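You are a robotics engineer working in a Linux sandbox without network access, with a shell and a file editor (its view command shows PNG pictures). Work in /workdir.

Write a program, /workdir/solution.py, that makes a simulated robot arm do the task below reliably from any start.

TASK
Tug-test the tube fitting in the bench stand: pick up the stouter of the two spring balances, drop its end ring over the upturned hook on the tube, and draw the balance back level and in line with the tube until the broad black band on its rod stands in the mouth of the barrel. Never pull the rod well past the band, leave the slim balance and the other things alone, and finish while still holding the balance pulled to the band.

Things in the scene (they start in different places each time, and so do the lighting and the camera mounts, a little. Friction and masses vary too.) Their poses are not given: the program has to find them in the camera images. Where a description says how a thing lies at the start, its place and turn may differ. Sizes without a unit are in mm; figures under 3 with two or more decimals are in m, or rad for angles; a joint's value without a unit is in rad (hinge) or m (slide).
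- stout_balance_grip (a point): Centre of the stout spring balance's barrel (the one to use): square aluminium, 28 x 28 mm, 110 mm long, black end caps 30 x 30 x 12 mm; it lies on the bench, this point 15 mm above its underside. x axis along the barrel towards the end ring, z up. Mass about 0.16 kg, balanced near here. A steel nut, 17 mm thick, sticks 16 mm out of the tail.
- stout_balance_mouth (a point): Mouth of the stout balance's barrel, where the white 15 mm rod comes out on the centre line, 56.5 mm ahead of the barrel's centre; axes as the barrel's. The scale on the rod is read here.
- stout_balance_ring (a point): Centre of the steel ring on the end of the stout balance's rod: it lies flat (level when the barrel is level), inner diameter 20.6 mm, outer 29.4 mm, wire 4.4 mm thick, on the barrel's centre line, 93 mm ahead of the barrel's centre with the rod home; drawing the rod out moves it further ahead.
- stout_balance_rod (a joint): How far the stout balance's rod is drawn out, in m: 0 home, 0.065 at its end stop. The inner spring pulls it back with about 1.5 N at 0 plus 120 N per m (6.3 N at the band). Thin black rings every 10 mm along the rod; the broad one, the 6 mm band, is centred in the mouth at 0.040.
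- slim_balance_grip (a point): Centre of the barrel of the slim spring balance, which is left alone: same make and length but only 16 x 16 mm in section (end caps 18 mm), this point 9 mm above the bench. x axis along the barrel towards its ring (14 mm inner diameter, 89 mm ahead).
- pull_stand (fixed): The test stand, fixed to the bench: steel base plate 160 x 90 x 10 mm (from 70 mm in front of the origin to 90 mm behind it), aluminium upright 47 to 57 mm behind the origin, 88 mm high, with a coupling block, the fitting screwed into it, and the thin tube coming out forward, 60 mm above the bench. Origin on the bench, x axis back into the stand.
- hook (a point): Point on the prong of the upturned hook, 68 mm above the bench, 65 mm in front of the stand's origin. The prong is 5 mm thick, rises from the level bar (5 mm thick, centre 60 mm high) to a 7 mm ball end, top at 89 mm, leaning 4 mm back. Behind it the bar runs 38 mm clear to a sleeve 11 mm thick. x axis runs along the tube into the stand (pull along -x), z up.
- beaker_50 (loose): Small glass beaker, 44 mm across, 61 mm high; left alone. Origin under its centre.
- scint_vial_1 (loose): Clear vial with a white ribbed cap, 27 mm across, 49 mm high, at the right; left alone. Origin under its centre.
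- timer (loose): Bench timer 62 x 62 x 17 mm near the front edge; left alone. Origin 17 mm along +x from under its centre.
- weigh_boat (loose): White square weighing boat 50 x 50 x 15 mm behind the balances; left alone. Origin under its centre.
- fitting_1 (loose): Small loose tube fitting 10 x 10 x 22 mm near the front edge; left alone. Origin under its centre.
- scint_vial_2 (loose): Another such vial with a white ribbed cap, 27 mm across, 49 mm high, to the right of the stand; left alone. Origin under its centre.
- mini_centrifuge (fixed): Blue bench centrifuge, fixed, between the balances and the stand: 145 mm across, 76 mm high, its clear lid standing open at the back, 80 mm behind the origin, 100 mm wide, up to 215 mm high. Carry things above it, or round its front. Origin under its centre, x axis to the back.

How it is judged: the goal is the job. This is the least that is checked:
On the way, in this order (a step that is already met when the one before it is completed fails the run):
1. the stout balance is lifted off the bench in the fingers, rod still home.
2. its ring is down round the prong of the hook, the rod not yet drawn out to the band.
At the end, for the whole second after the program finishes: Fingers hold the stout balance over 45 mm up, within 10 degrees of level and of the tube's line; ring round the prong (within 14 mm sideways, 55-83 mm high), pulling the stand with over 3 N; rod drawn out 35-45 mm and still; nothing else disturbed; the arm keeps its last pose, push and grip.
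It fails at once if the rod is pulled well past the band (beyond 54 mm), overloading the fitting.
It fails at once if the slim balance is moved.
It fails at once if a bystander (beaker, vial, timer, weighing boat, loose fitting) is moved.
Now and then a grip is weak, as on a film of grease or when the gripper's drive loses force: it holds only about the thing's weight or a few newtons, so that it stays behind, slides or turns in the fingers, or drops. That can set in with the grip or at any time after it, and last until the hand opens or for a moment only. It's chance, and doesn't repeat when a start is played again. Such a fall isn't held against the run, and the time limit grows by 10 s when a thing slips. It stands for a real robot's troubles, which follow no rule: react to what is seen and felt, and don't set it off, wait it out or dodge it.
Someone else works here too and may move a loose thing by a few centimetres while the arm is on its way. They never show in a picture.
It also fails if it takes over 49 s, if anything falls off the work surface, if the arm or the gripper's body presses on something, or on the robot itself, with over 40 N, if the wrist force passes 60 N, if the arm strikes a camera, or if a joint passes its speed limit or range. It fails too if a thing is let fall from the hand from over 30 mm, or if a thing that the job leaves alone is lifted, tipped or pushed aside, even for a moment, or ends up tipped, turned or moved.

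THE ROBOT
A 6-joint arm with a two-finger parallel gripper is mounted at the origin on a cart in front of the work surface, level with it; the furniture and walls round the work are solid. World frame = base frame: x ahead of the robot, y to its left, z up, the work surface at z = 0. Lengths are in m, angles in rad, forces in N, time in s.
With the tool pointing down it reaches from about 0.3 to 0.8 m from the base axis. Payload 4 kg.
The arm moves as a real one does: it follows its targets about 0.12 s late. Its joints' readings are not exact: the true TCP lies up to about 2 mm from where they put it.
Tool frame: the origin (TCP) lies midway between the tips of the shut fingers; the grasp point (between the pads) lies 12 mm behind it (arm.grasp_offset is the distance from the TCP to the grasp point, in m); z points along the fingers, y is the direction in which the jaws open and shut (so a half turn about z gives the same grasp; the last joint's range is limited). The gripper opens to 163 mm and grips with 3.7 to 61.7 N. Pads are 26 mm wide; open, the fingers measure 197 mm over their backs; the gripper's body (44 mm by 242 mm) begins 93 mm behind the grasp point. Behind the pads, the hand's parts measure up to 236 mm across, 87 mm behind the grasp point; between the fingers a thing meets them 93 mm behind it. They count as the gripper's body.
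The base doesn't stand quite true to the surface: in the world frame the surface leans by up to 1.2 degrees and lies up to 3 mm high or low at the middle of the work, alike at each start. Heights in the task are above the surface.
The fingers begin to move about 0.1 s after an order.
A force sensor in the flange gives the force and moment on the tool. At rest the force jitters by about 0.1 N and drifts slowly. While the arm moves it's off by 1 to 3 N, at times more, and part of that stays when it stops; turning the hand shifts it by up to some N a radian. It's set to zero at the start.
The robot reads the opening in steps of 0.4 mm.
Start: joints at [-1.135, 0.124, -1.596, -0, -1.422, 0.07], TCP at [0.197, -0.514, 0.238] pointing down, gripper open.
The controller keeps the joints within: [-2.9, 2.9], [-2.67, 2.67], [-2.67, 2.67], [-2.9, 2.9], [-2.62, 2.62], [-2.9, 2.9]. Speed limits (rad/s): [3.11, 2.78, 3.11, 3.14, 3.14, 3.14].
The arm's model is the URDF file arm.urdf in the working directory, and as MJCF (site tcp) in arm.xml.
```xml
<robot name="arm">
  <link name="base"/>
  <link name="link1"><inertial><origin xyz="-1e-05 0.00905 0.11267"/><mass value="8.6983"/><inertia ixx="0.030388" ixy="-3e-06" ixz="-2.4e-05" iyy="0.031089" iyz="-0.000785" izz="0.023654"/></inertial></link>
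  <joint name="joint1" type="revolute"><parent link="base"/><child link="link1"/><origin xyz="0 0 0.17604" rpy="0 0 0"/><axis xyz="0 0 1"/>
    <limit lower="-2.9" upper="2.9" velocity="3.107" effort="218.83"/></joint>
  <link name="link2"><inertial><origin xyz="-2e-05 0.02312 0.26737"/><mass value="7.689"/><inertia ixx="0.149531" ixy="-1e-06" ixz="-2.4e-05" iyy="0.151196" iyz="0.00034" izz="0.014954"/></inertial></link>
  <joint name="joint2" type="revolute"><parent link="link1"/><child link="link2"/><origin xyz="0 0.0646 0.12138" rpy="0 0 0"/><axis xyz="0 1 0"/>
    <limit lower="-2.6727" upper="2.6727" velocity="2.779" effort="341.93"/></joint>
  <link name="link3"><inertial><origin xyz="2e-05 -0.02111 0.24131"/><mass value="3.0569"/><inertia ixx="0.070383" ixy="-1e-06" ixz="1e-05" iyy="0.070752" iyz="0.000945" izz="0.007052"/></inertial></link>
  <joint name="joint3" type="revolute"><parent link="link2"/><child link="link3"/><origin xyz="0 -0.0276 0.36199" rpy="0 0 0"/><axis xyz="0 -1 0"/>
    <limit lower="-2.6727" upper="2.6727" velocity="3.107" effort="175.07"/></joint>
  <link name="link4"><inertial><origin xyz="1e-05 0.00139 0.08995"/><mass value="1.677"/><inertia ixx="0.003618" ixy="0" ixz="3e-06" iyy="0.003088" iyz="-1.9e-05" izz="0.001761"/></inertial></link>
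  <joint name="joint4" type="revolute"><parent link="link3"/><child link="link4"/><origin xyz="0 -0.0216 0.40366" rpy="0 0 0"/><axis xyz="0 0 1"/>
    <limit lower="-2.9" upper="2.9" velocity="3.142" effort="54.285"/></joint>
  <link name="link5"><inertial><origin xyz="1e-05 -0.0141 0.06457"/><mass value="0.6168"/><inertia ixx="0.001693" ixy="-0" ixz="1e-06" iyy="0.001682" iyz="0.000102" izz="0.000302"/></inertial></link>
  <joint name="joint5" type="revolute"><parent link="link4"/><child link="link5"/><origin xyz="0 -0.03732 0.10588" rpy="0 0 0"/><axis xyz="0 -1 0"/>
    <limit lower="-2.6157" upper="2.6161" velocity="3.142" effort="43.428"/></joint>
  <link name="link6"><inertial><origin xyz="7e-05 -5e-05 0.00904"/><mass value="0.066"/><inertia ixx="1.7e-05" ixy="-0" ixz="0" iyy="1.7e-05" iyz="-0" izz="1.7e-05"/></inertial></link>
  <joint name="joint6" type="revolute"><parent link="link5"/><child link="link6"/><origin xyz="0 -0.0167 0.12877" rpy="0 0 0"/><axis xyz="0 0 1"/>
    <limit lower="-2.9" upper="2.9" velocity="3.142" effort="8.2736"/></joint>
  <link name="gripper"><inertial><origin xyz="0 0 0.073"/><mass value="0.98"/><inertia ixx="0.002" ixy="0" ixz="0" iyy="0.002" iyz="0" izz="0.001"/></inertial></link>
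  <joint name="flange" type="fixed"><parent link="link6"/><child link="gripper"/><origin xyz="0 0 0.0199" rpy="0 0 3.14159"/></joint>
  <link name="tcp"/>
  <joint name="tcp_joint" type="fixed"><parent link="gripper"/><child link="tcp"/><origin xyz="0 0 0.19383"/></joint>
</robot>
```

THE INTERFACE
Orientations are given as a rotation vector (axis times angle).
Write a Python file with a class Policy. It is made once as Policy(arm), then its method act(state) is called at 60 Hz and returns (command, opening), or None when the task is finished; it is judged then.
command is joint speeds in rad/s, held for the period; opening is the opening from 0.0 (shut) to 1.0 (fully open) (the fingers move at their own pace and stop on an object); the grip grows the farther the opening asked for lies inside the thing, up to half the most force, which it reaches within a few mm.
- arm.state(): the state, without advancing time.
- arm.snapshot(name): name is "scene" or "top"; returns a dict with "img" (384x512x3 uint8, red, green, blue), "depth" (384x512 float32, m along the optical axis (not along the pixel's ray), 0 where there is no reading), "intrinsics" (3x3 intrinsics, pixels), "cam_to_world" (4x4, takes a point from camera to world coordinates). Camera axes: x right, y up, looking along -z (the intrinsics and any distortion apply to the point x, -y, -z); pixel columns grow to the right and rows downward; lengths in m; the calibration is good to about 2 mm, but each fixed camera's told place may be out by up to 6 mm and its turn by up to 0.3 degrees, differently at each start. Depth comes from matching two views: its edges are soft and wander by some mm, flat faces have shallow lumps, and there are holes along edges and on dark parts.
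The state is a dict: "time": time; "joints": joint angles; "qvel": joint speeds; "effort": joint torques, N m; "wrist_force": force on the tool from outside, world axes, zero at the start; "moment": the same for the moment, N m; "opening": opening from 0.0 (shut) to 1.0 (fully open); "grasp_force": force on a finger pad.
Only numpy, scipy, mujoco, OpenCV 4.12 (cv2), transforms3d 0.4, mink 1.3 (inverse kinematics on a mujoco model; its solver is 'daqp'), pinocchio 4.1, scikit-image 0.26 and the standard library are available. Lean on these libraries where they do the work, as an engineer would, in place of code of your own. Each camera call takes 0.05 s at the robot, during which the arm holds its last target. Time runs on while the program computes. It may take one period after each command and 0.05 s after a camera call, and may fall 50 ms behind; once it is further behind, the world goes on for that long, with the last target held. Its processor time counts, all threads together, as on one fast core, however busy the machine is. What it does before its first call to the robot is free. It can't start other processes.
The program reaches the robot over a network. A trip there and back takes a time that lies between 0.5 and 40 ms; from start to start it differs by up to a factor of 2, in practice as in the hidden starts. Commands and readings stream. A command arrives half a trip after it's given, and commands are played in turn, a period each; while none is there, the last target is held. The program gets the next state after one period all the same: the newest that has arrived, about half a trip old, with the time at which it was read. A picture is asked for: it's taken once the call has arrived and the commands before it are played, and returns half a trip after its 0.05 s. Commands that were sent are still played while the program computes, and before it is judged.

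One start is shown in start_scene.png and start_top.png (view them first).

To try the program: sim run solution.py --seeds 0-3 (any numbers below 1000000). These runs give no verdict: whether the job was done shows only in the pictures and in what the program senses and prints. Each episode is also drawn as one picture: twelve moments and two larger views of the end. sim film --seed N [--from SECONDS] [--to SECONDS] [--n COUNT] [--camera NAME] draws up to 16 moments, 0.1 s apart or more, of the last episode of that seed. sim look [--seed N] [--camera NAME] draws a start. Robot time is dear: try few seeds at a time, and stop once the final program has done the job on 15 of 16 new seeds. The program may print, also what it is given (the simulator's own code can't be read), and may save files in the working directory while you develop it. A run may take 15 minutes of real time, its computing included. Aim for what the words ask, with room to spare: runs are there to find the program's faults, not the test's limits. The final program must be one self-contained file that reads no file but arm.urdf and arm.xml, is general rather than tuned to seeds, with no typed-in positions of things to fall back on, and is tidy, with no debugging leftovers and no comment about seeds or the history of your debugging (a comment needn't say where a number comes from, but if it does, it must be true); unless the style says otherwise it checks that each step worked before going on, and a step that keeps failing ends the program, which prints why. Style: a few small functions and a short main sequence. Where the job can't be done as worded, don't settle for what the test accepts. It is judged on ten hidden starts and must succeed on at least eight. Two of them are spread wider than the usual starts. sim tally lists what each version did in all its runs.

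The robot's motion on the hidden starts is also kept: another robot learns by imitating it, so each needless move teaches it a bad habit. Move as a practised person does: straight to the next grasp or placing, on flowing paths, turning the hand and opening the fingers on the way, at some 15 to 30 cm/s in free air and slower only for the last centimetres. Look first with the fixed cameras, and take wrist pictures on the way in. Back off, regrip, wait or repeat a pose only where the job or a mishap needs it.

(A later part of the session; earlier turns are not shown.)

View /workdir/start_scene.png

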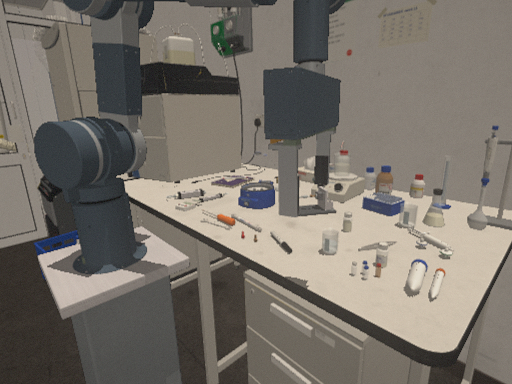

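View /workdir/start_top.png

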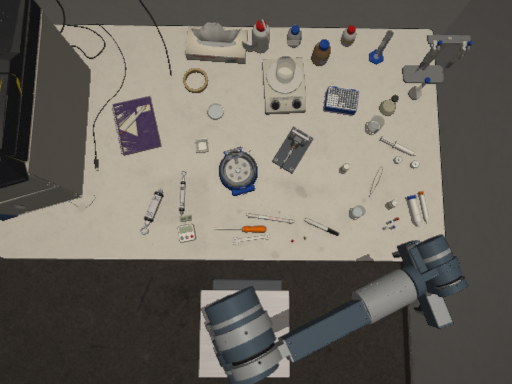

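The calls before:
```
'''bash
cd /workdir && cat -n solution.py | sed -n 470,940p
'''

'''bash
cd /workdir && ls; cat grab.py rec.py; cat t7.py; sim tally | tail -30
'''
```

```text
   470	        self.config.update(self.states[-1]["joints"])
   471	        self.gap, self.holding, self.half_turn = FULL_GAP, False, 0.0
   472	        self.trail = deque([np.zeros(5)], len(self.BLEND))
   473	        self.halt()
   474	
   475	    @property
   476	    def goal(self):
   477	        return self.trail[-1]
   478	
   479	    def felt(self, key, count=3):
   480	        """Mean of the latest readings."""
   481	        return np.mean([state[key] for state in list(self.states)[-count:]], axis=0)
   482	
   483	    def tool_axes(self):
   484	        return axes((0, 0, 0, self.half_turn, 0)) * [1, -1, -1]
   485	
   486	    def pose(self):
   487	        """Where the joints' readings put the hand."""
   488	        self.trial.update(self.states[-1]["joints"])
   489	        tcp = self.trial.get_transform_frame_to_world("tcp", "site")
   490	        R = tcp.rotation().as_matrix() @ self.tool_axes().T
   491	        yaw, pitch = np.arctan2(R[1, 0], R[0, 0]), -np.arcsin(R[2, 0])
   492	        return self.nearest(np.r_[tcp.translation() + self.tip * R[:, 2], yaw, pitch])
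   493	
   494	    def nearest(self, pose):
   495	        """The pose with its yaw counted the short way from the present one."""
   496	        return np.r_[pose[:3], self.goal[YAW] + wrap(pose[YAW] - self.goal[YAW]), pose[PITCH]]
   497	
   498	    def face(self, half_turn):
   499	        """Choose which of the gripper's two alike sides counts as its front; nothing moves."""
   500	        if half_turn != self.half_turn:
   501	            self.trail.extend([np.r_[p[:3], p[YAW] + half_turn - self.half_turn, -p[PITCH]] for p in self.trail])
   502	            self.half_turn = half_turn
   503	
   504	    def solve(self, config, pose, dt, limits):
   505	        self.task.set_target(mink.SE3.from_rotation_and_translation(
   506	            mink.SO3.from_matrix(axes(pose) @ self.tool_axes()), place(pose, (0, 0, -self.tip))))
   507	        speeds = mink.solve_ik(config, [self.task], dt, "daqp", damping=1e-6, limits=limits)
   508	        config.integrate_inplace(speeds, dt)
   509	        return speeds
   510	
   511	    def wrist(self, pose):
   512	        """The last joint's angle at a pose."""
   513	        bearing = np.arctan2(pose[Y], pose[X])
   514	        self.trial.update(np.array([bearing, 0.3, -1.8, 0, -1.0, wrap(bearing + self.half_turn - pose[YAW])]))
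   515	        for _ in range(6):
   516	            self.solve(self.trial, pose, 1.0, [])
   517	        return wrap(self.trial.q[5])
   518	
   519	    def unwound(self, pose):
   520	        """The pose with its yaw counted the way the last joint can get there."""
   521	        rough = np.arctan2(pose[Y], pose[X]) + self.half_turn - self.wrist(pose)
   522	        return np.r_[pose[:3], rough + wrap(pose[YAW] - rough), pose[PITCH]]
   523	
   524	    def step(self, lead):
   525	        self.trail.append(lead)
   526	        speeds = self.solve(self.config, self.BLEND @ self.trail, DT, self.limits)
   527	        self.states.append((yield speeds, self.gap / FULL_GAP))
   528	        if self.holding and (self.felt("opening", 1) * FULL_GAP < 0.02 or self.felt("grasp_force", 12) < 0.1):
   529	            self.holding = False
   530	            raise Dropped("the balance slid out of the fingers")
   531	
   532	    def move(self, goal, speed, until=lambda: False):
   533	        """Lead the hand to goal; it arrives a moment later, so moves in a row blend. True if until() cut it short."""
   534	        start = self.goal
   535	        change = np.abs(goal - start)
   536	        ticks = int(max(np.linalg.norm(change[:3]) / speed, change[YAW] / 1.7, change[PITCH] / 0.6) / DT) + 1
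   537	        for i in range(1, ticks + 1):
   538	            yield from self.step(start + (goal - start) * i / ticks)
   539	            if until():
   540	                return True
   541	        return False
   542	
   543	    def wait(self, seconds=0.55, until=lambda: False):
   544	        """Keep the goal, by default until the arm has come to rest. True if until() cut it short."""
   545	        for _ in range(round(seconds / DT)):
   546	            yield from self.step(self.goal)
   547	            if until():
   548	                return True
   549	        return False
   550	
   551	    def halt(self, rise=0.0):
   552	        self.trail.extend([self.pose() + [0, 0, rise, 0, 0]] * len(self.BLEND))
   553	
   554	    def creep(self, goal, blocked, settle):
   555	        """Go slowly to goal. False, stopped short, if blocked() on the way."""
   556	        if (yield from self.move(goal, SLOW, blocked)) or (yield from self.wait(settle, blocked)):
   557	            self.halt(0.002)
   558	            return False
   559	        return True
   560	
   561	    def pressed(self, force):
   562	        """A test for a force on the wrist beyond what it feels now."""
   563	        level = self.felt("wrist_force", 8)
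   564	        return lambda: np.linalg.norm(self.felt("wrist_force", 1) - level) > force
   565	
   566	    def tipped(self, moment):
   567	        """A test for a moment on the wrist beyond what it feels now."""
   568	        level = self.felt("moment", 8)
   569	        return lambda: np.linalg.norm(self.felt("moment", 2) - level) > moment
   570	
   571	    def close(self):
   572	        """Grip the barrel; a grip that feels slack is opened and taken again."""
   573	        for _ in range(3):
   574	            self.gap = SHUT_GAP
   575	            self.holding = yield from self.wait(0.6, lambda: self.felt("grasp_force", 4) > FIRM)
   576	            width = self.felt("opening", 1) * FULL_GAP
   577	            if not 0.025 < width < 0.033:
   578	                self.holding = False
   579	                raise Lost(f"the fingers closed to {1000 * width:.0f} mm, not on the barrel")
   580	            if self.holding:
   581	                return
   582	            yield from self.open()
   583	        raise Lost("the fingers do not grip firmly")
   584	
   585	    def open(self):
   586	        self.gap, self.holding = EASED_GAP, False
   587	        yield from self.wait(0.5, lambda: self.felt("opening", 1) * FULL_GAP > EASED_GAP - 0.004)
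   588	
   589	
   590	# ---------------------------------------------------------------- the job
   591	
   592	class Policy:
   593	    def __init__(self, arm):
   594	        self.arm, self.hand = arm, Hand(arm)
   595	        self.stand = self.line = self.resting_line = self.surroundings = None
   596	        self.backdrops = self.first_depths = None       # per camera; the backdrops lack the balance
   597	        self.balance = None         # where it was last seen or laid
   598	        self.sighting = None        # a scene picture of it lying there, and its pose in that picture
   599	        self.shift = None           # of the scene camera, to agree with the top one at the stand
   600	        self.skew = np.zeros(3)     # robot's frame minus top camera's, as far as it has shown
   601	        self.grip = None            # the hand's pose in the balance's frame
   602	        self.hooked = False
   603	        self.script = None
   604	
   605	    def act(self, state):
   606	        try:
   607	            if self.script is None:
   608	                self.script = self.run()
   609	                return next(self.script)
   610	            return self.script.send(state)
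   611	        except StopIteration:
   612	            return None
   613	        except Mishap as mishap:
   614	            print(f"Giving up: {mishap}.")
   615	            return None
   616	
   617	    def run(self):
   618	        self.survey()
   619	        mishap = None
   620	        for _ in range(ATTEMPTS):
   621	            try:
   622	                yield from self.recover(mishap)
   623	                if not self.hand.holding:
   624	                    yield from self.pick()
   625	                yield from self.level() if self.hooked else self.hang()
   626	                yield from self.pull()
   627	                return
   628	            except Mishap as latest:
   629	                mishap = latest
   630	                print(f"Mishap: {mishap}.")
   631	        yield from self.hand.wait()
   632	        raise Mishap(f"{ATTEMPTS} attempts failed, the last because {mishap}")
   633	
   634	    # ---- looking
   635	
   636	    def view(self, name, shift=0.0):
   637	        return View(self.arm.snapshot(name), shift)
   638	
   639	    def survey(self):
   640	        """Find the things while the arm is still out of the way."""
   641	        top, scene = self.view("top"), self.view("scene")
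   642	        self.stand = find_fixed(top, STAND, STAND_VIEWS, 0.015, "stand")
   643	        centrifuge = find_fixed(top, CENTRIFUGE, CENTRIFUGE_VIEWS, 0.07, "centrifuge")
   644	        self.balance = find_balance(top, (0.28, 0.8), (centrifuge[Y] - 0.05, 0.56))
   645	        self.line = clear_line(self.stand, centrifuge, 0.105, 8)
   646	        self.resting_line = clear_line(self.stand, centrifuge, 0.13, 25)    # for open fingers, low down
   647	        if swing := np.degrees(self.line[YAW] - self.stand[YAW]):
   648	            print(f"The centrifuge is in the fingers' way: pulling {swing:.1f} deg off the tube's line.")
   649	        self.surroundings = Surroundings(top, self.balance, centrifuge)
   650	        self.backdrops = {"top": without(top, self.balance), "scene": without(scene, self.balance)}
   651	        self.first_depths = {"top": top.depth, "scene": scene.depth}
   652	        self.sighting = scene, self.balance
   653	
   654	    def second_look(self, top, scene):
   655	        """With the arm over the balances: rid the backdrops of it and its shadow, and match the cameras."""
   656	        for name, view in (("top", top), ("scene", scene)):
   657	            first, old = self.first_depths[name], self.backdrops[name]
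   658	            step = np.where((first > 0) & (view.depth > 0), view.depth - first, 0)
   659	            was_hidden, is_hidden = (cv2.dilate(np.uint8(s > 0.3), np.ones((7, 7)))[..., None] for s in (step, -step))
   660	            self.backdrops[name] = np.where(was_hidden, view.img, np.where(is_hidden, old, np.maximum(old, view.img)))
   661	        self.shift = scene_shift(scene, STAND, self.stand)
   662	
   663	    def patch(self, name, view, points, dimming):
   664	        """A patch against the camera's backdrop, less what the hand and arm hide."""
   665	        patch = Patch(view, points, self.backdrops[name], dimming)
   666	        depth = view.depth[patch.window]
   667	        nearer = (depth > 0) & (depth < (view.eye - points.mean(0)) @ view.R[:, 2] - 0.15)
   668	        clear = 1 - cv2.dilate(np.uint8(nearer), np.ones((5, 5))).ravel()
   669	        patch.valid = clear * patch.cover((HAND, self.hand.pose()))[:, GROUND]
   670	        return patch
   671	
   672	    def follow(self, scene):
   673	        """Find the balance, just moved a little on the bench, without taking the arm out of the way."""
   674	        (before, old), top = self.sighting, self.view("top")
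   675	        if self.shift is None:
   676	            self.second_look(top, scene)
   677	        scene.eye = scene.eye + scene_shift(before, STOUT, old, self.shift)
   678	        region = corners(old, (-0.1, 0.14), 0.05, (-0.015, 0.015))
   679	        patches = [self.patch("scene", scene, region, 0.5), self.patch("top", top, region, 0.45)]
   680	        guesses = [(old[X] + x, old[Y] + y, old[YAW]) for x, y in product(np.linspace(-0.05, 0.05, 11), repeat=2)
   681	                   if np.hypot(x, y) < 0.052]
   682	        p, _ = fit(patches, lambda p: (STOUT, on_bench(*p, 0.015)), guesses, (0.003, 0.003, 0.04), 5)
   683	        self.balance, check = on_bench(*p, 0.015), self.patch("scene", scene, region, 0.2)
   684	        if check.compare((STOUT, self.balance))[3] > check.bare_cost() - 50:
   685	            raise Lost("the balance has been moved out of sight")
   686	
   687	    def drawn(self, balance):
   688	        """How far the rod is out if the ring is on the hook."""
   689	        return -local(self.line, balance[:3])[X] - RING_PLAY - RING_AT
   690	
   691	    def measure(self, expected):
   692	        """Pose of the balance near the hook, close to the expected one; None if it is not seen there."""
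   693	        region = corners(expected, (-0.075, 0.135), 0.02, (-0.03, 0.03))
   694	        scene, top = self.view("scene", self.shift), self.view("top")
   695	        patches = [self.patch("scene", scene, region, 0.2), self.patch("top", top, region, 0.45)]
   696	
   697	        def drawing(p):
   698	            pose = shifted(expected, *p[:3], pitch=p[3])
   699	            return balance_shape(ring_at=1000 * (RING_AT + self.hooked * max(0.0, self.drawn(pose)))), pose
   700	
   701	        sideways = 0.0 if self.hooked else 1.0      # on the hook it is known, and the wrist may hide it
   702	        steps = (0.002, 0.002 * sideways, 0.002, 0.04)
   703	        guesses = [(x, 0, 0, pitch) for x in np.linspace(-0.032, 0.04, 10) for pitch in (-0.4, -0.2, 0, 0.2, 0.4)]
   704	        p, _ = fit(patches[:1], drawing, guesses, steps, 1)
   705	        guesses = [p + [0, 0, z, pitch] for z in (-0.003, 0, 0.003) for pitch in np.linspace(-0.08, 0.08, 5)]
   706	        p, _ = fit(patches[:1], drawing, guesses, steps, 1)
   707	        guesses = [p + [x, y, 0, 0] for x in (-0.004, 0, 0.004) for y in set(sideways * np.linspace(-0.015, 0.015, 7))]
   708	        p, cost = fit(patches, drawing, guesses, steps, 4)
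   709	        return drawing(p)[1] if cost < sum(patch.bare_cost() for patch in patches) - 80 else None
   710	
   711	    def hand_for(self, balance):
   712	        return self.hand.nearest(shifted(balance, *self.grip))
   713	
   714	    def held(self):
   715	        """Where the balance is, going by the hand and the last known grip."""
   716	        pose = self.hand.pose() - [0, 0, 0, 0, self.grip[PITCH]]
   717	        return shifted(pose, *-self.grip[:3])
   718	
   719	    def take_grip(self, balance):
   720	        hand = self.hand.pose()
   721	        self.grip = np.r_[local(balance, hand[:3]), 0, hand[PITCH] - balance[PITCH]]
   722	
   723	    def inspect(self, max_slide):
   724	        """Measure how the balance sits in the fingers; returns its pose."""
   725	        expected = self.held()
   726	        seen = self.measure(expected)
   727	        if seen is None:
   728	            raise Lost("the balance is not seen in the fingers")
   729	        self.take_grip(seen)
   730	        slide, turn = abs(local(expected, seen[:3])[X]), abs(seen[PITCH] - expected[PITCH])
   731	        if slide > max_slide or turn > np.radians(7) or abs(self.grip[Z]) > 0.014:
   732	            raise Slipped(f"the balance slid {1000 * slide:.0f} mm and turned {np.degrees(turn):.0f} deg in the grip")
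   733	        return seen
   734	
   735	    # ---- poses of the balance at the hook
   736	
   737	    def ring_at(self, x, height):
   738	        return shifted(self.line, x=x - RING_AT, z=height)
   739	
   740	    def near_hook(self, balance):
   741	        ring = local(self.stand, place(balance, (RING_AT, 0, 0)))
   742	        return abs(ring[Y]) < 0.03 and PRONG_X - 0.03 < ring[X] < 0.05
   743	
   744	    def wrist_at_hook(self, lean):
   745	        return max(abs(self.hand.wrist(shifted(self.ring_at(x, PULL_HEIGHT), pitch=-lean)))
   746	                   for x in (BALL_AHEAD, -RING_PLAY - BAND))
   747	
   748	    # ---- steps
   749	
   750	    def plan_grasp(self):
   751	        """Choose the grasp that clears the tall things, and the side of the hand that suits the last joint."""
   752	        def grasp_for(lean, along):
   753	            pose = shifted(self.balance, x=along, z=GRIP_ABOVE_AXIS, pitch=-lean)
   754	            return np.r_[pose[:3] + self.skew, pose[YAW], max(pose[PITCH], -MAX_LEAN)]
   755	
   756	        def grasp_cost(option):
   757	            lean, along = option
   758	            return 200 * self.surroundings.crowding([grasp_for(*option)]) + abs(lean - LEAN) + 15 * abs(along)
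   759	
   760	        def side_cost(half_turn):
   761	            self.hand.face(half_turn)
   762	            here, there = abs(self.hand.wrist(grasp)), self.wrist_at_hook(lean)
   763	            return 100 * (here > WRIST_RANGE) + 10 * (there > WRIST_RANGE) + there
   764	
   765	        lean, along = min(product(np.radians(np.arange(-25, 21, 5)), (0.0, -0.016, 0.016)), key=grasp_cost)
   766	        grasp = grasp_for(lean, along)
   767	        if self.surroundings.crowding([grasp]) > 0.02:
   768	            raise Mishap("there is no room for the hand where the balance lies")
   769	        self.hand.face(min((0.0, np.pi), key=side_cost))
   770	        return self.hand.unwound(grasp)
   771	
   772	    def travel(self, goal):
   773	        """Rise clear of the low things, then go to goal."""
   774	        hand = self.hand
   775	        clear = max(hand.goal, at_height(hand.goal, CARRY_HEIGHT - 0.01), key=lambda pose: pose[Z])
   776	        route = self.surroundings.route(clear, goal, hand.holding)
   777	        yield from hand.move(clear, BRISK)
   778	        for waypoint in route:
   779	            yield from hand.move(waypoint, FAST)
   780	
   781	    def pick(self):
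   782	        """Go to the balance, check on the way down that it still lies there, and grip it."""
   783	        hand, grasp = self.hand, self.plan_grasp()
   784	        hand.gap = OPEN_GAP
   785	        yield from self.travel(at_height(grasp, CARRY_HEIGHT + 0.01))
   786	        yield from hand.move(grasp + [0, 0, 0.034, 0, 0], BRISK)
   787	        scene = self.view("scene")
   788	        if self.sighting and has_moved(*self.sighting, scene):
   789	            print("The balance has been moved.")
   790	            self.follow(scene)
   791	            grasp = self.plan_grasp()
   792	            yield from hand.move(grasp + [0, 0, 0.034, 0, 0], BRISK)
   793	        if not (yield from hand.creep(grasp, hand.pressed(9), 0.3)):
   794	            raise Lost("the fingers came down on something")
   795	        if self.shift is None:
   796	            hand.gap = SHUT_GAP
   797	            yield from hand.wait(DT)
   798	            self.second_look(self.view("top"), self.view("scene"))    # while the fingers close
   799	        yield from hand.close()
   800	        self.take_grip(self.balance)
   801	        if self.wrist_at_hook(-self.grip[PITCH]) > WRIST_RANGE:
   802	            yield from self.turn_on_bench()
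   803	
   804	    def turn_on_bench(self):
   805	        """The last joint cannot bring this grasp in line with the tube: lay the balance round and take it anew."""
   806	        bearing = np.arctan2(self.balance[Y], self.balance[X])
   807	        yaw = self.balance[YAW] - 0.8 * np.sign(wrap(self.balance[YAW] - bearing))
   808	        spot = self.surroundings.free_spot(self.balance, yaw)
   809	        yield from self.travel(at_height(self.hand_for(spot), CARRY_HEIGHT))
   810	        yield from self.hand.move(self.hand_for(spot) + [0, 0, 0.03, 0, 0], BRISK)
   811	        yield from self.lay_down(spot)
   812	        yield from self.pick()
   813	
   814	    def lay_down(self, rest):
   815	        """Let the balance rest at the given pose, and open the fingers."""
   816	        hand, goal = self.hand, self.hand_for(rest)
   817	        goal[PITCH] = np.clip(goal[PITCH], -MAX_LEAN, 0.0)
   818	        goal[Z] = max(goal[Z], bench_z(*goal[:2]) + 0.018) + 0.002
   819	        yield from hand.creep(goal, hand.pressed(12), 0.45)
   820	        yield from hand.open()
   821	        self.balance, self.sighting = rest, None
   822	
   823	    def hang(self):
   824	        """Carry the ring over the prong, measure where it is, and let it down."""
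   825	        hand = self.hand
   826	        if self.near_hook(self.held()) and self.held()[Z] < 0.05:    # first out from under the hook
   827	            yield from hand.move(self.hand_for(shifted(self.held(), x=-0.06, z=0.012)), BRISK)
   828	        hover = shifted(self.ring_at(BALL_AHEAD, CARRY_HEIGHT), *self.grip)
   829	        hover[PITCH] = min(hover[PITCH], np.radians(-11))    # lets the top camera see the ring
   830	        yield from self.travel(hand.unwound(hover))
   831	        yield from hand.wait()
   832	        self.inspect(max_slide=0.027)
   833	        self.skew = self.grip[Y] * axes(self.line)[:, Y]
   834	        if hand.felt("grasp_force") < FIRM:
   835	            raise Slipped("the grip has gone slack")
   836	        yield from hand.move(self.hand_for(self.ring_at(BALL_AHEAD, 0.102)), 2 * SLOW)
   837	        goal = self.hand_for(self.ring_at(BALL_AHEAD, PULL_HEIGHT))
   838	        if not (yield from hand.creep(goal, hand.tipped(0.3), 0.4)) and hand.goal[Z] > goal[Z] + 0.009:
   839	            raise Mishap("the ring came down on the prong's end")
   840	        self.hooked = True
   841	
   842	    def level(self):
   843	        """Raise the tail of a balance whose ring is already on the hook."""
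   844	        hand = self.hand
   845	        # Aim short at first: a pull only stretches the spring, but a push jams the ring on the prong.
   846	        yield from hand.creep(self.hand_for(self.ring_at(-0.004, PULL_HEIGHT)), hand.pressed(12), 0.55)
   847	        self.inspect(max_slide=0.027)
   848	        yield from hand.creep(self.hand_for(self.ring_at(BALL_AHEAD, PULL_HEIGHT)), hand.pressed(12), 0.55)
   849	
   850	    def pull(self):
   851	        """Draw back until the ring catches, then the band's distance further; check by sight and force."""
   852	        hand, line = self.hand, axes(self.line)[:, X]
   853	        slack = hand.felt("wrist_force", 8)
   854	
   855	        def back(distance):
   856	            return hand.goal - np.r_[distance * line, 0, 0]
   857	
   858	        def past_catch(pose):
   859	            return (caught - pose)[:3] @ line
   860	
   861	        def tension():
   862	            return (hand.felt("wrist_force", 8) - slack) @ line
   863	
   864	        def sliding():
   865	            return tension() < SPRING_PRELOAD + SPRING_RATE * past_catch(hand.pose()) - 3.0
   866	
   867	        if not (yield from hand.move(back(0.036), DRAW, hand.tipped(0.14))):
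   868	            yield from hand.wait()
   869	            self.inspect(max_slide=0.005)
   870	            self.hooked = False
   871	            raise Mishap("the ring did not catch the prong")
   872	        caught = hand.pose()
   873	        expected = self.drawn(self.held())    # zero if sight and touch agree
   874	        short = BAND - (expected - np.clip(expected, -0.003, 0.003)) - past_catch(hand.goal)
   875	        for _ in range(3):
   876	            yield from hand.move(back(short), DRAW, sliding)
   877	            yield from hand.wait()
   878	            balance = self.inspect(max_slide=0.008)
   879	            if abs(balance[PITCH]) > np.radians(7):
   880	                raise Slipped(f"the balance hangs {np.degrees(balance[PITCH]):.0f} deg off level")
   881	            seen = self.drawn(balance)
   882	            drawn = min(seen, (seen + past_catch(hand.pose())) / 2)    # a slide can only shorten the draw
   883	            short = BAND - drawn
   884	            yield from hand.wait(0.15)
   885	            if abs(short) < 0.0025 and tension() > 4.0:
   886	                print(f"Holding the rod {1000 * drawn:.1f} mm out with {tension():.1f} N.")
   887	                return
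   888	        raise Slipped(f"the rod stays {1000 * drawn:.0f} mm out with {tension():.1f} N")
   889	
   890	    # ---- after a mishap
   891	
   892	    def recover(self, mishap):
   893	        """Get back to a known state; other mishaps just need their step repeated."""
   894	        hand = self.hand
   895	        if isinstance(mishap, Slipped):
   896	            yield from self.let_go()
   897	            yield from self.regrip()
   898	        elif isinstance(mishap, Lost):
   899	            above_it = not self.hooked and np.linalg.norm((hand.pose() - self.balance)[:2]) < 0.025
   900	            if hand.holding:
   901	                yield from self.let_go()
   902	            if not (isinstance(mishap, Dropped) and above_it):
   903	                yield from self.look_again()
   904	
   905	    def let_go(self):
   906	        """Rest the balance on the bench, leaving its ring on the hook if it is there."""
   907	        hand = self.hand
   908	        if self.hooked:
   909	            slack = shifted(self.resting_line, x=-RING_AT, z=PULL_HEIGHT - 0.003)
   910	            yield from hand.creep(self.hand_for(slack), hand.pressed(14), 0.0)
   911	            rest = shifted(shifted(self.resting_line, x=-0.002, z=RESTING_HEIGHT, pitch=RESTING_PITCH), x=-RING_AT)
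   912	        else:
   913	            rest = self.surroundings.free_spot(self.held(), self.line[YAW])
   914	            yield from self.travel(np.r_[at_height(self.hand_for(rest), CARRY_HEIGHT)[:4], hand.goal[PITCH]])
   915	        yield from self.lay_down(rest)
   916	
   917	    def regrip(self):
   918	        """Slide the open fingers back to the middle of the resting barrel and close them."""
   919	        hand, goal = self.hand, shifted(self.balance, 0.0, self.grip[Y], GRIP_ABOVE_AXIS, pitch=-LEAN)
   920	        goal[PITCH] = max(goal[PITCH], -MAX_LEAN)
   921	        yield from hand.creep(hand.nearest(goal), hand.pressed(12), 0.35)
   922	        yield from hand.close()
   923	        self.take_grip(self.balance)
   924	
   925	    def look_again(self):
   926	        """Swing the arm out of the top camera's way and find the balance."""
   927	        hand, here = self.hand, self.hand.pose()
   928	        hand.gap, self.hooked = OPEN_GAP, False
   929	        bearing = max(np.arctan2(here[Y], here[X]) - 0.75, -1.2)
   930	        aside = np.array([0.45 * np.cos(bearing), 0.45 * np.sin(bearing), 0.18, hand.goal[YAW], 0.0])
   931	        aside[YAW] += bearing - np.arctan2(here[Y], here[X])
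   932	        yield from self.travel(aside)
   933	        yield from hand.wait(0.45)
   934	        top, scene = self.view("top"), self.view("scene")
   935	        self.balance = find_balance(top, (0.28, 0.8), (-0.45, 0.56), self.backdrops["top"])
   936	        self.sighting = scene, self.balance
   937	        if self.near_hook(self.balance):
   938	            seen = self.measure(shifted(self.balance, z=0.01, pitch=RESTING_PITCH / 2))
   939	            if seen is not None and seen[PITCH] < 0.6 * RESTING_PITCH:
   940	                self.balance, self.hooked, self.sighting = seen, True, None
```

```text
arm.urdf
arm.xml
data
dev.py
dev_behind.py
dev_carry.py
dev_fake.py
dev_hookdrop.py
dev_land.py
dev_slack.py
dev_tilt.py
exp1.py
f.txt
fl.txt
grab.py
inj.py
looks
pics
plot.py
rec.py
rp.py
sh.py
solution.py
start_scene.png
start_top.png
t1.py
t10.py
t11.py
t2.py
t3.py
t4.py
t5.py
t6.py
t7.py
t8.py
t9.py
v.py
v2.py
v3.py
v4.py
vis.py
import numpy as np, pickle, time, glob
class Policy:
    def __init__(s, arm):
        s.arm=arm
    def act(s, st):
        d={'state':st}
        for n in ('top','scene'):
            d[n]=[s.arm.snapshot(n) for _ in range(3)]
        k=time.time_ns()
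        pickle.dump(d,open(f'/workdir/data/g{k}.pkl','wb'))
        return None

import pickle as _pk,time as _t
class _Arm:
    def __init__(s,a): s.a=a;s.grasp_offset=a.grasp_offset;s.shots=[]
    def state(s): return s.a.state()
    def snapshot(s,n):
        r=s.a.snapshot(n);s.shots.append((n,r,s.a.state()));return r
_P=Policy
class Policy(_P):
    def __init__(s,arm):
        np.set_printoptions(precision=3,suppress=True,linewidth=170)
        super().__init__(_Arm(arm));s.log=[];s.meas=[];s.id=_t.time_ns()%10**13//10**6
    def now(s): return s.hand.states[-1]['time']
    def measure(s,e):
        k=len(s.arm.shots);h=s.hand.pose();r=super().measure(e)
        s.meas.append(dict(e=e,k=k,hand=h,r=r,hooked=s.hooked,t=s.now()))
        print(f'  t={s.now():.1f} measure',None if r is None else (np.round(local(e,r[:3])*1000,1),'pitch',round(float(np.degrees(r[4]-e[4])),1),'ring',np.round(local(s.stand,place(r,(RING_AT,0,0)))*1000,1),'drawn',round(float(s.drawn(r))*1000,1)))
        return r
    def plan_grasp(s):
        g=super().plan_grasp();print(f'  t={s.now():.1f} id',s.id,'bal',s.balance,'stand',s.stand,'lean',round(np.degrees(g[4])),'half',s.hand.half_turn,'wrist',round(s.hand.wrist(g),2),'crowd',round(s.surroundings.crowding([g]),3));return g
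    def act(s,st):
        r=super().act(st);s.log.append((st,s.hand.goal,s.hand.gap,s.hand.config.q.copy()))
        if r is None:
            _pk.dump(dict(log=s.log,shots=s.arm.shots,meas=s.meas,stand=s.stand,back=s.backdrops,shift=s.shift),open(f'/workdir/data/r{s.id}.pkl','wb'))
        return r
from t6 import *
C=np.load('data/coarse.npy');o=[]
for k,f in enumerate(sorted(glob.glob('data/g*.pkl'))):
    v=View(pickle.load(open(f,'rb'))['top'][0])
    r=list(zip(range(2),search(v,STAND_VIEWS,.015,(0.4, 0.85), (-0.55, 0.3))))
    st=find_fixed(v,STAND,STAND_VIEWS,.015,'s');a=show()[0][:,:120]
    c=find_fixed(v,CENTRIFUGE,CENTRIFUGE_VIEWS,.07,'s');b=show()[0][:,:130];o.append(np.hstack([a,b]))
    print(np.array([x[1] for x in r]).ravel(),st[[0,1,3]],C[k,9:11],c[[0,1,3]],local(st,c[:3])[:2],find_balance(v,(.28,.8),(-.02,.56))[[0,1,3]])
cv2.imwrite('pics/o.png',cv2.resize(np.clip(np.vstack([np.hstack(o[i:i+4]) for i in range(0,16,4)]),0,255).astype('u1')[...,::-1],None,fx=2,fy=2,interpolation=cv2.INTER_NEAREST))
versions 1-10: 38 runs
version 11, dev_tilt.py: 1 runs, on seeds 12; peak wrist force 5 N, highest fall 42 mm, largest shift of a thing to be left alone 0 mm
version 12, dev_carry.py: 1 runs, on seeds 10; peak wrist force 11 N, highest fall 12 mm, largest shift of a thing to be left alone 0 mm
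version 13, dev.py: 8 runs, on seeds 101,106,117,123,125,132-133,146; peak wrist force 58 N, highest fall 0 mm, largest shift of a thing to be left alone 0 mm
version 14, dev.py: 1 runs, on seeds 106; peak wrist force 8 N, highest fall 4 mm, largest shift of a thing to be left alone 0 mm
version 15, dev_slack.py: 1 runs, on seeds 104; peak wrist force 7 N, highest fall 15 mm, largest shift of a thing to be left alone 0 mm
version 16, dev_tilt.py: 1 runs, on seeds 111; peak wrist force 7 N, highest fall 31 mm, largest shift of a thing to be left alone 0 mm
version 17, dev_slack.py: 1 runs, on seeds 112; peak wrist force 6 N, highest fall 0 mm, largest shift of a thing to be left alone 0 mm
version 18, dev_tilt.py: 1 runs, on seeds 114; peak wrist force 18 N, highest fall 0 mm, largest shift of a thing to be left alone 0 mm
version 19, dev_slack.py: 1 runs, on seeds 112; peak wrist force 7 N, highest fall 14 mm, largest shift of a thing to be left alone 0 mm
version 20, dev_fake.py: 2 runs, on seeds 4,107; peak wrist force 60 N, highest fall 0 mm, largest shift of a thing to be left alone 0 mm
version 21, dev_fake.py: 1 runs, on seeds 4; peak wrist force 7 N, highest fall 1 mm, largest shift of a thing to be left alone 0 mm
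version 22, solution.py as it stands: 16 runs, on seeds 200-215; peak wrist force 9 N, highest fall 0 mm, largest shift of a thing to be left alone 16 mm
```

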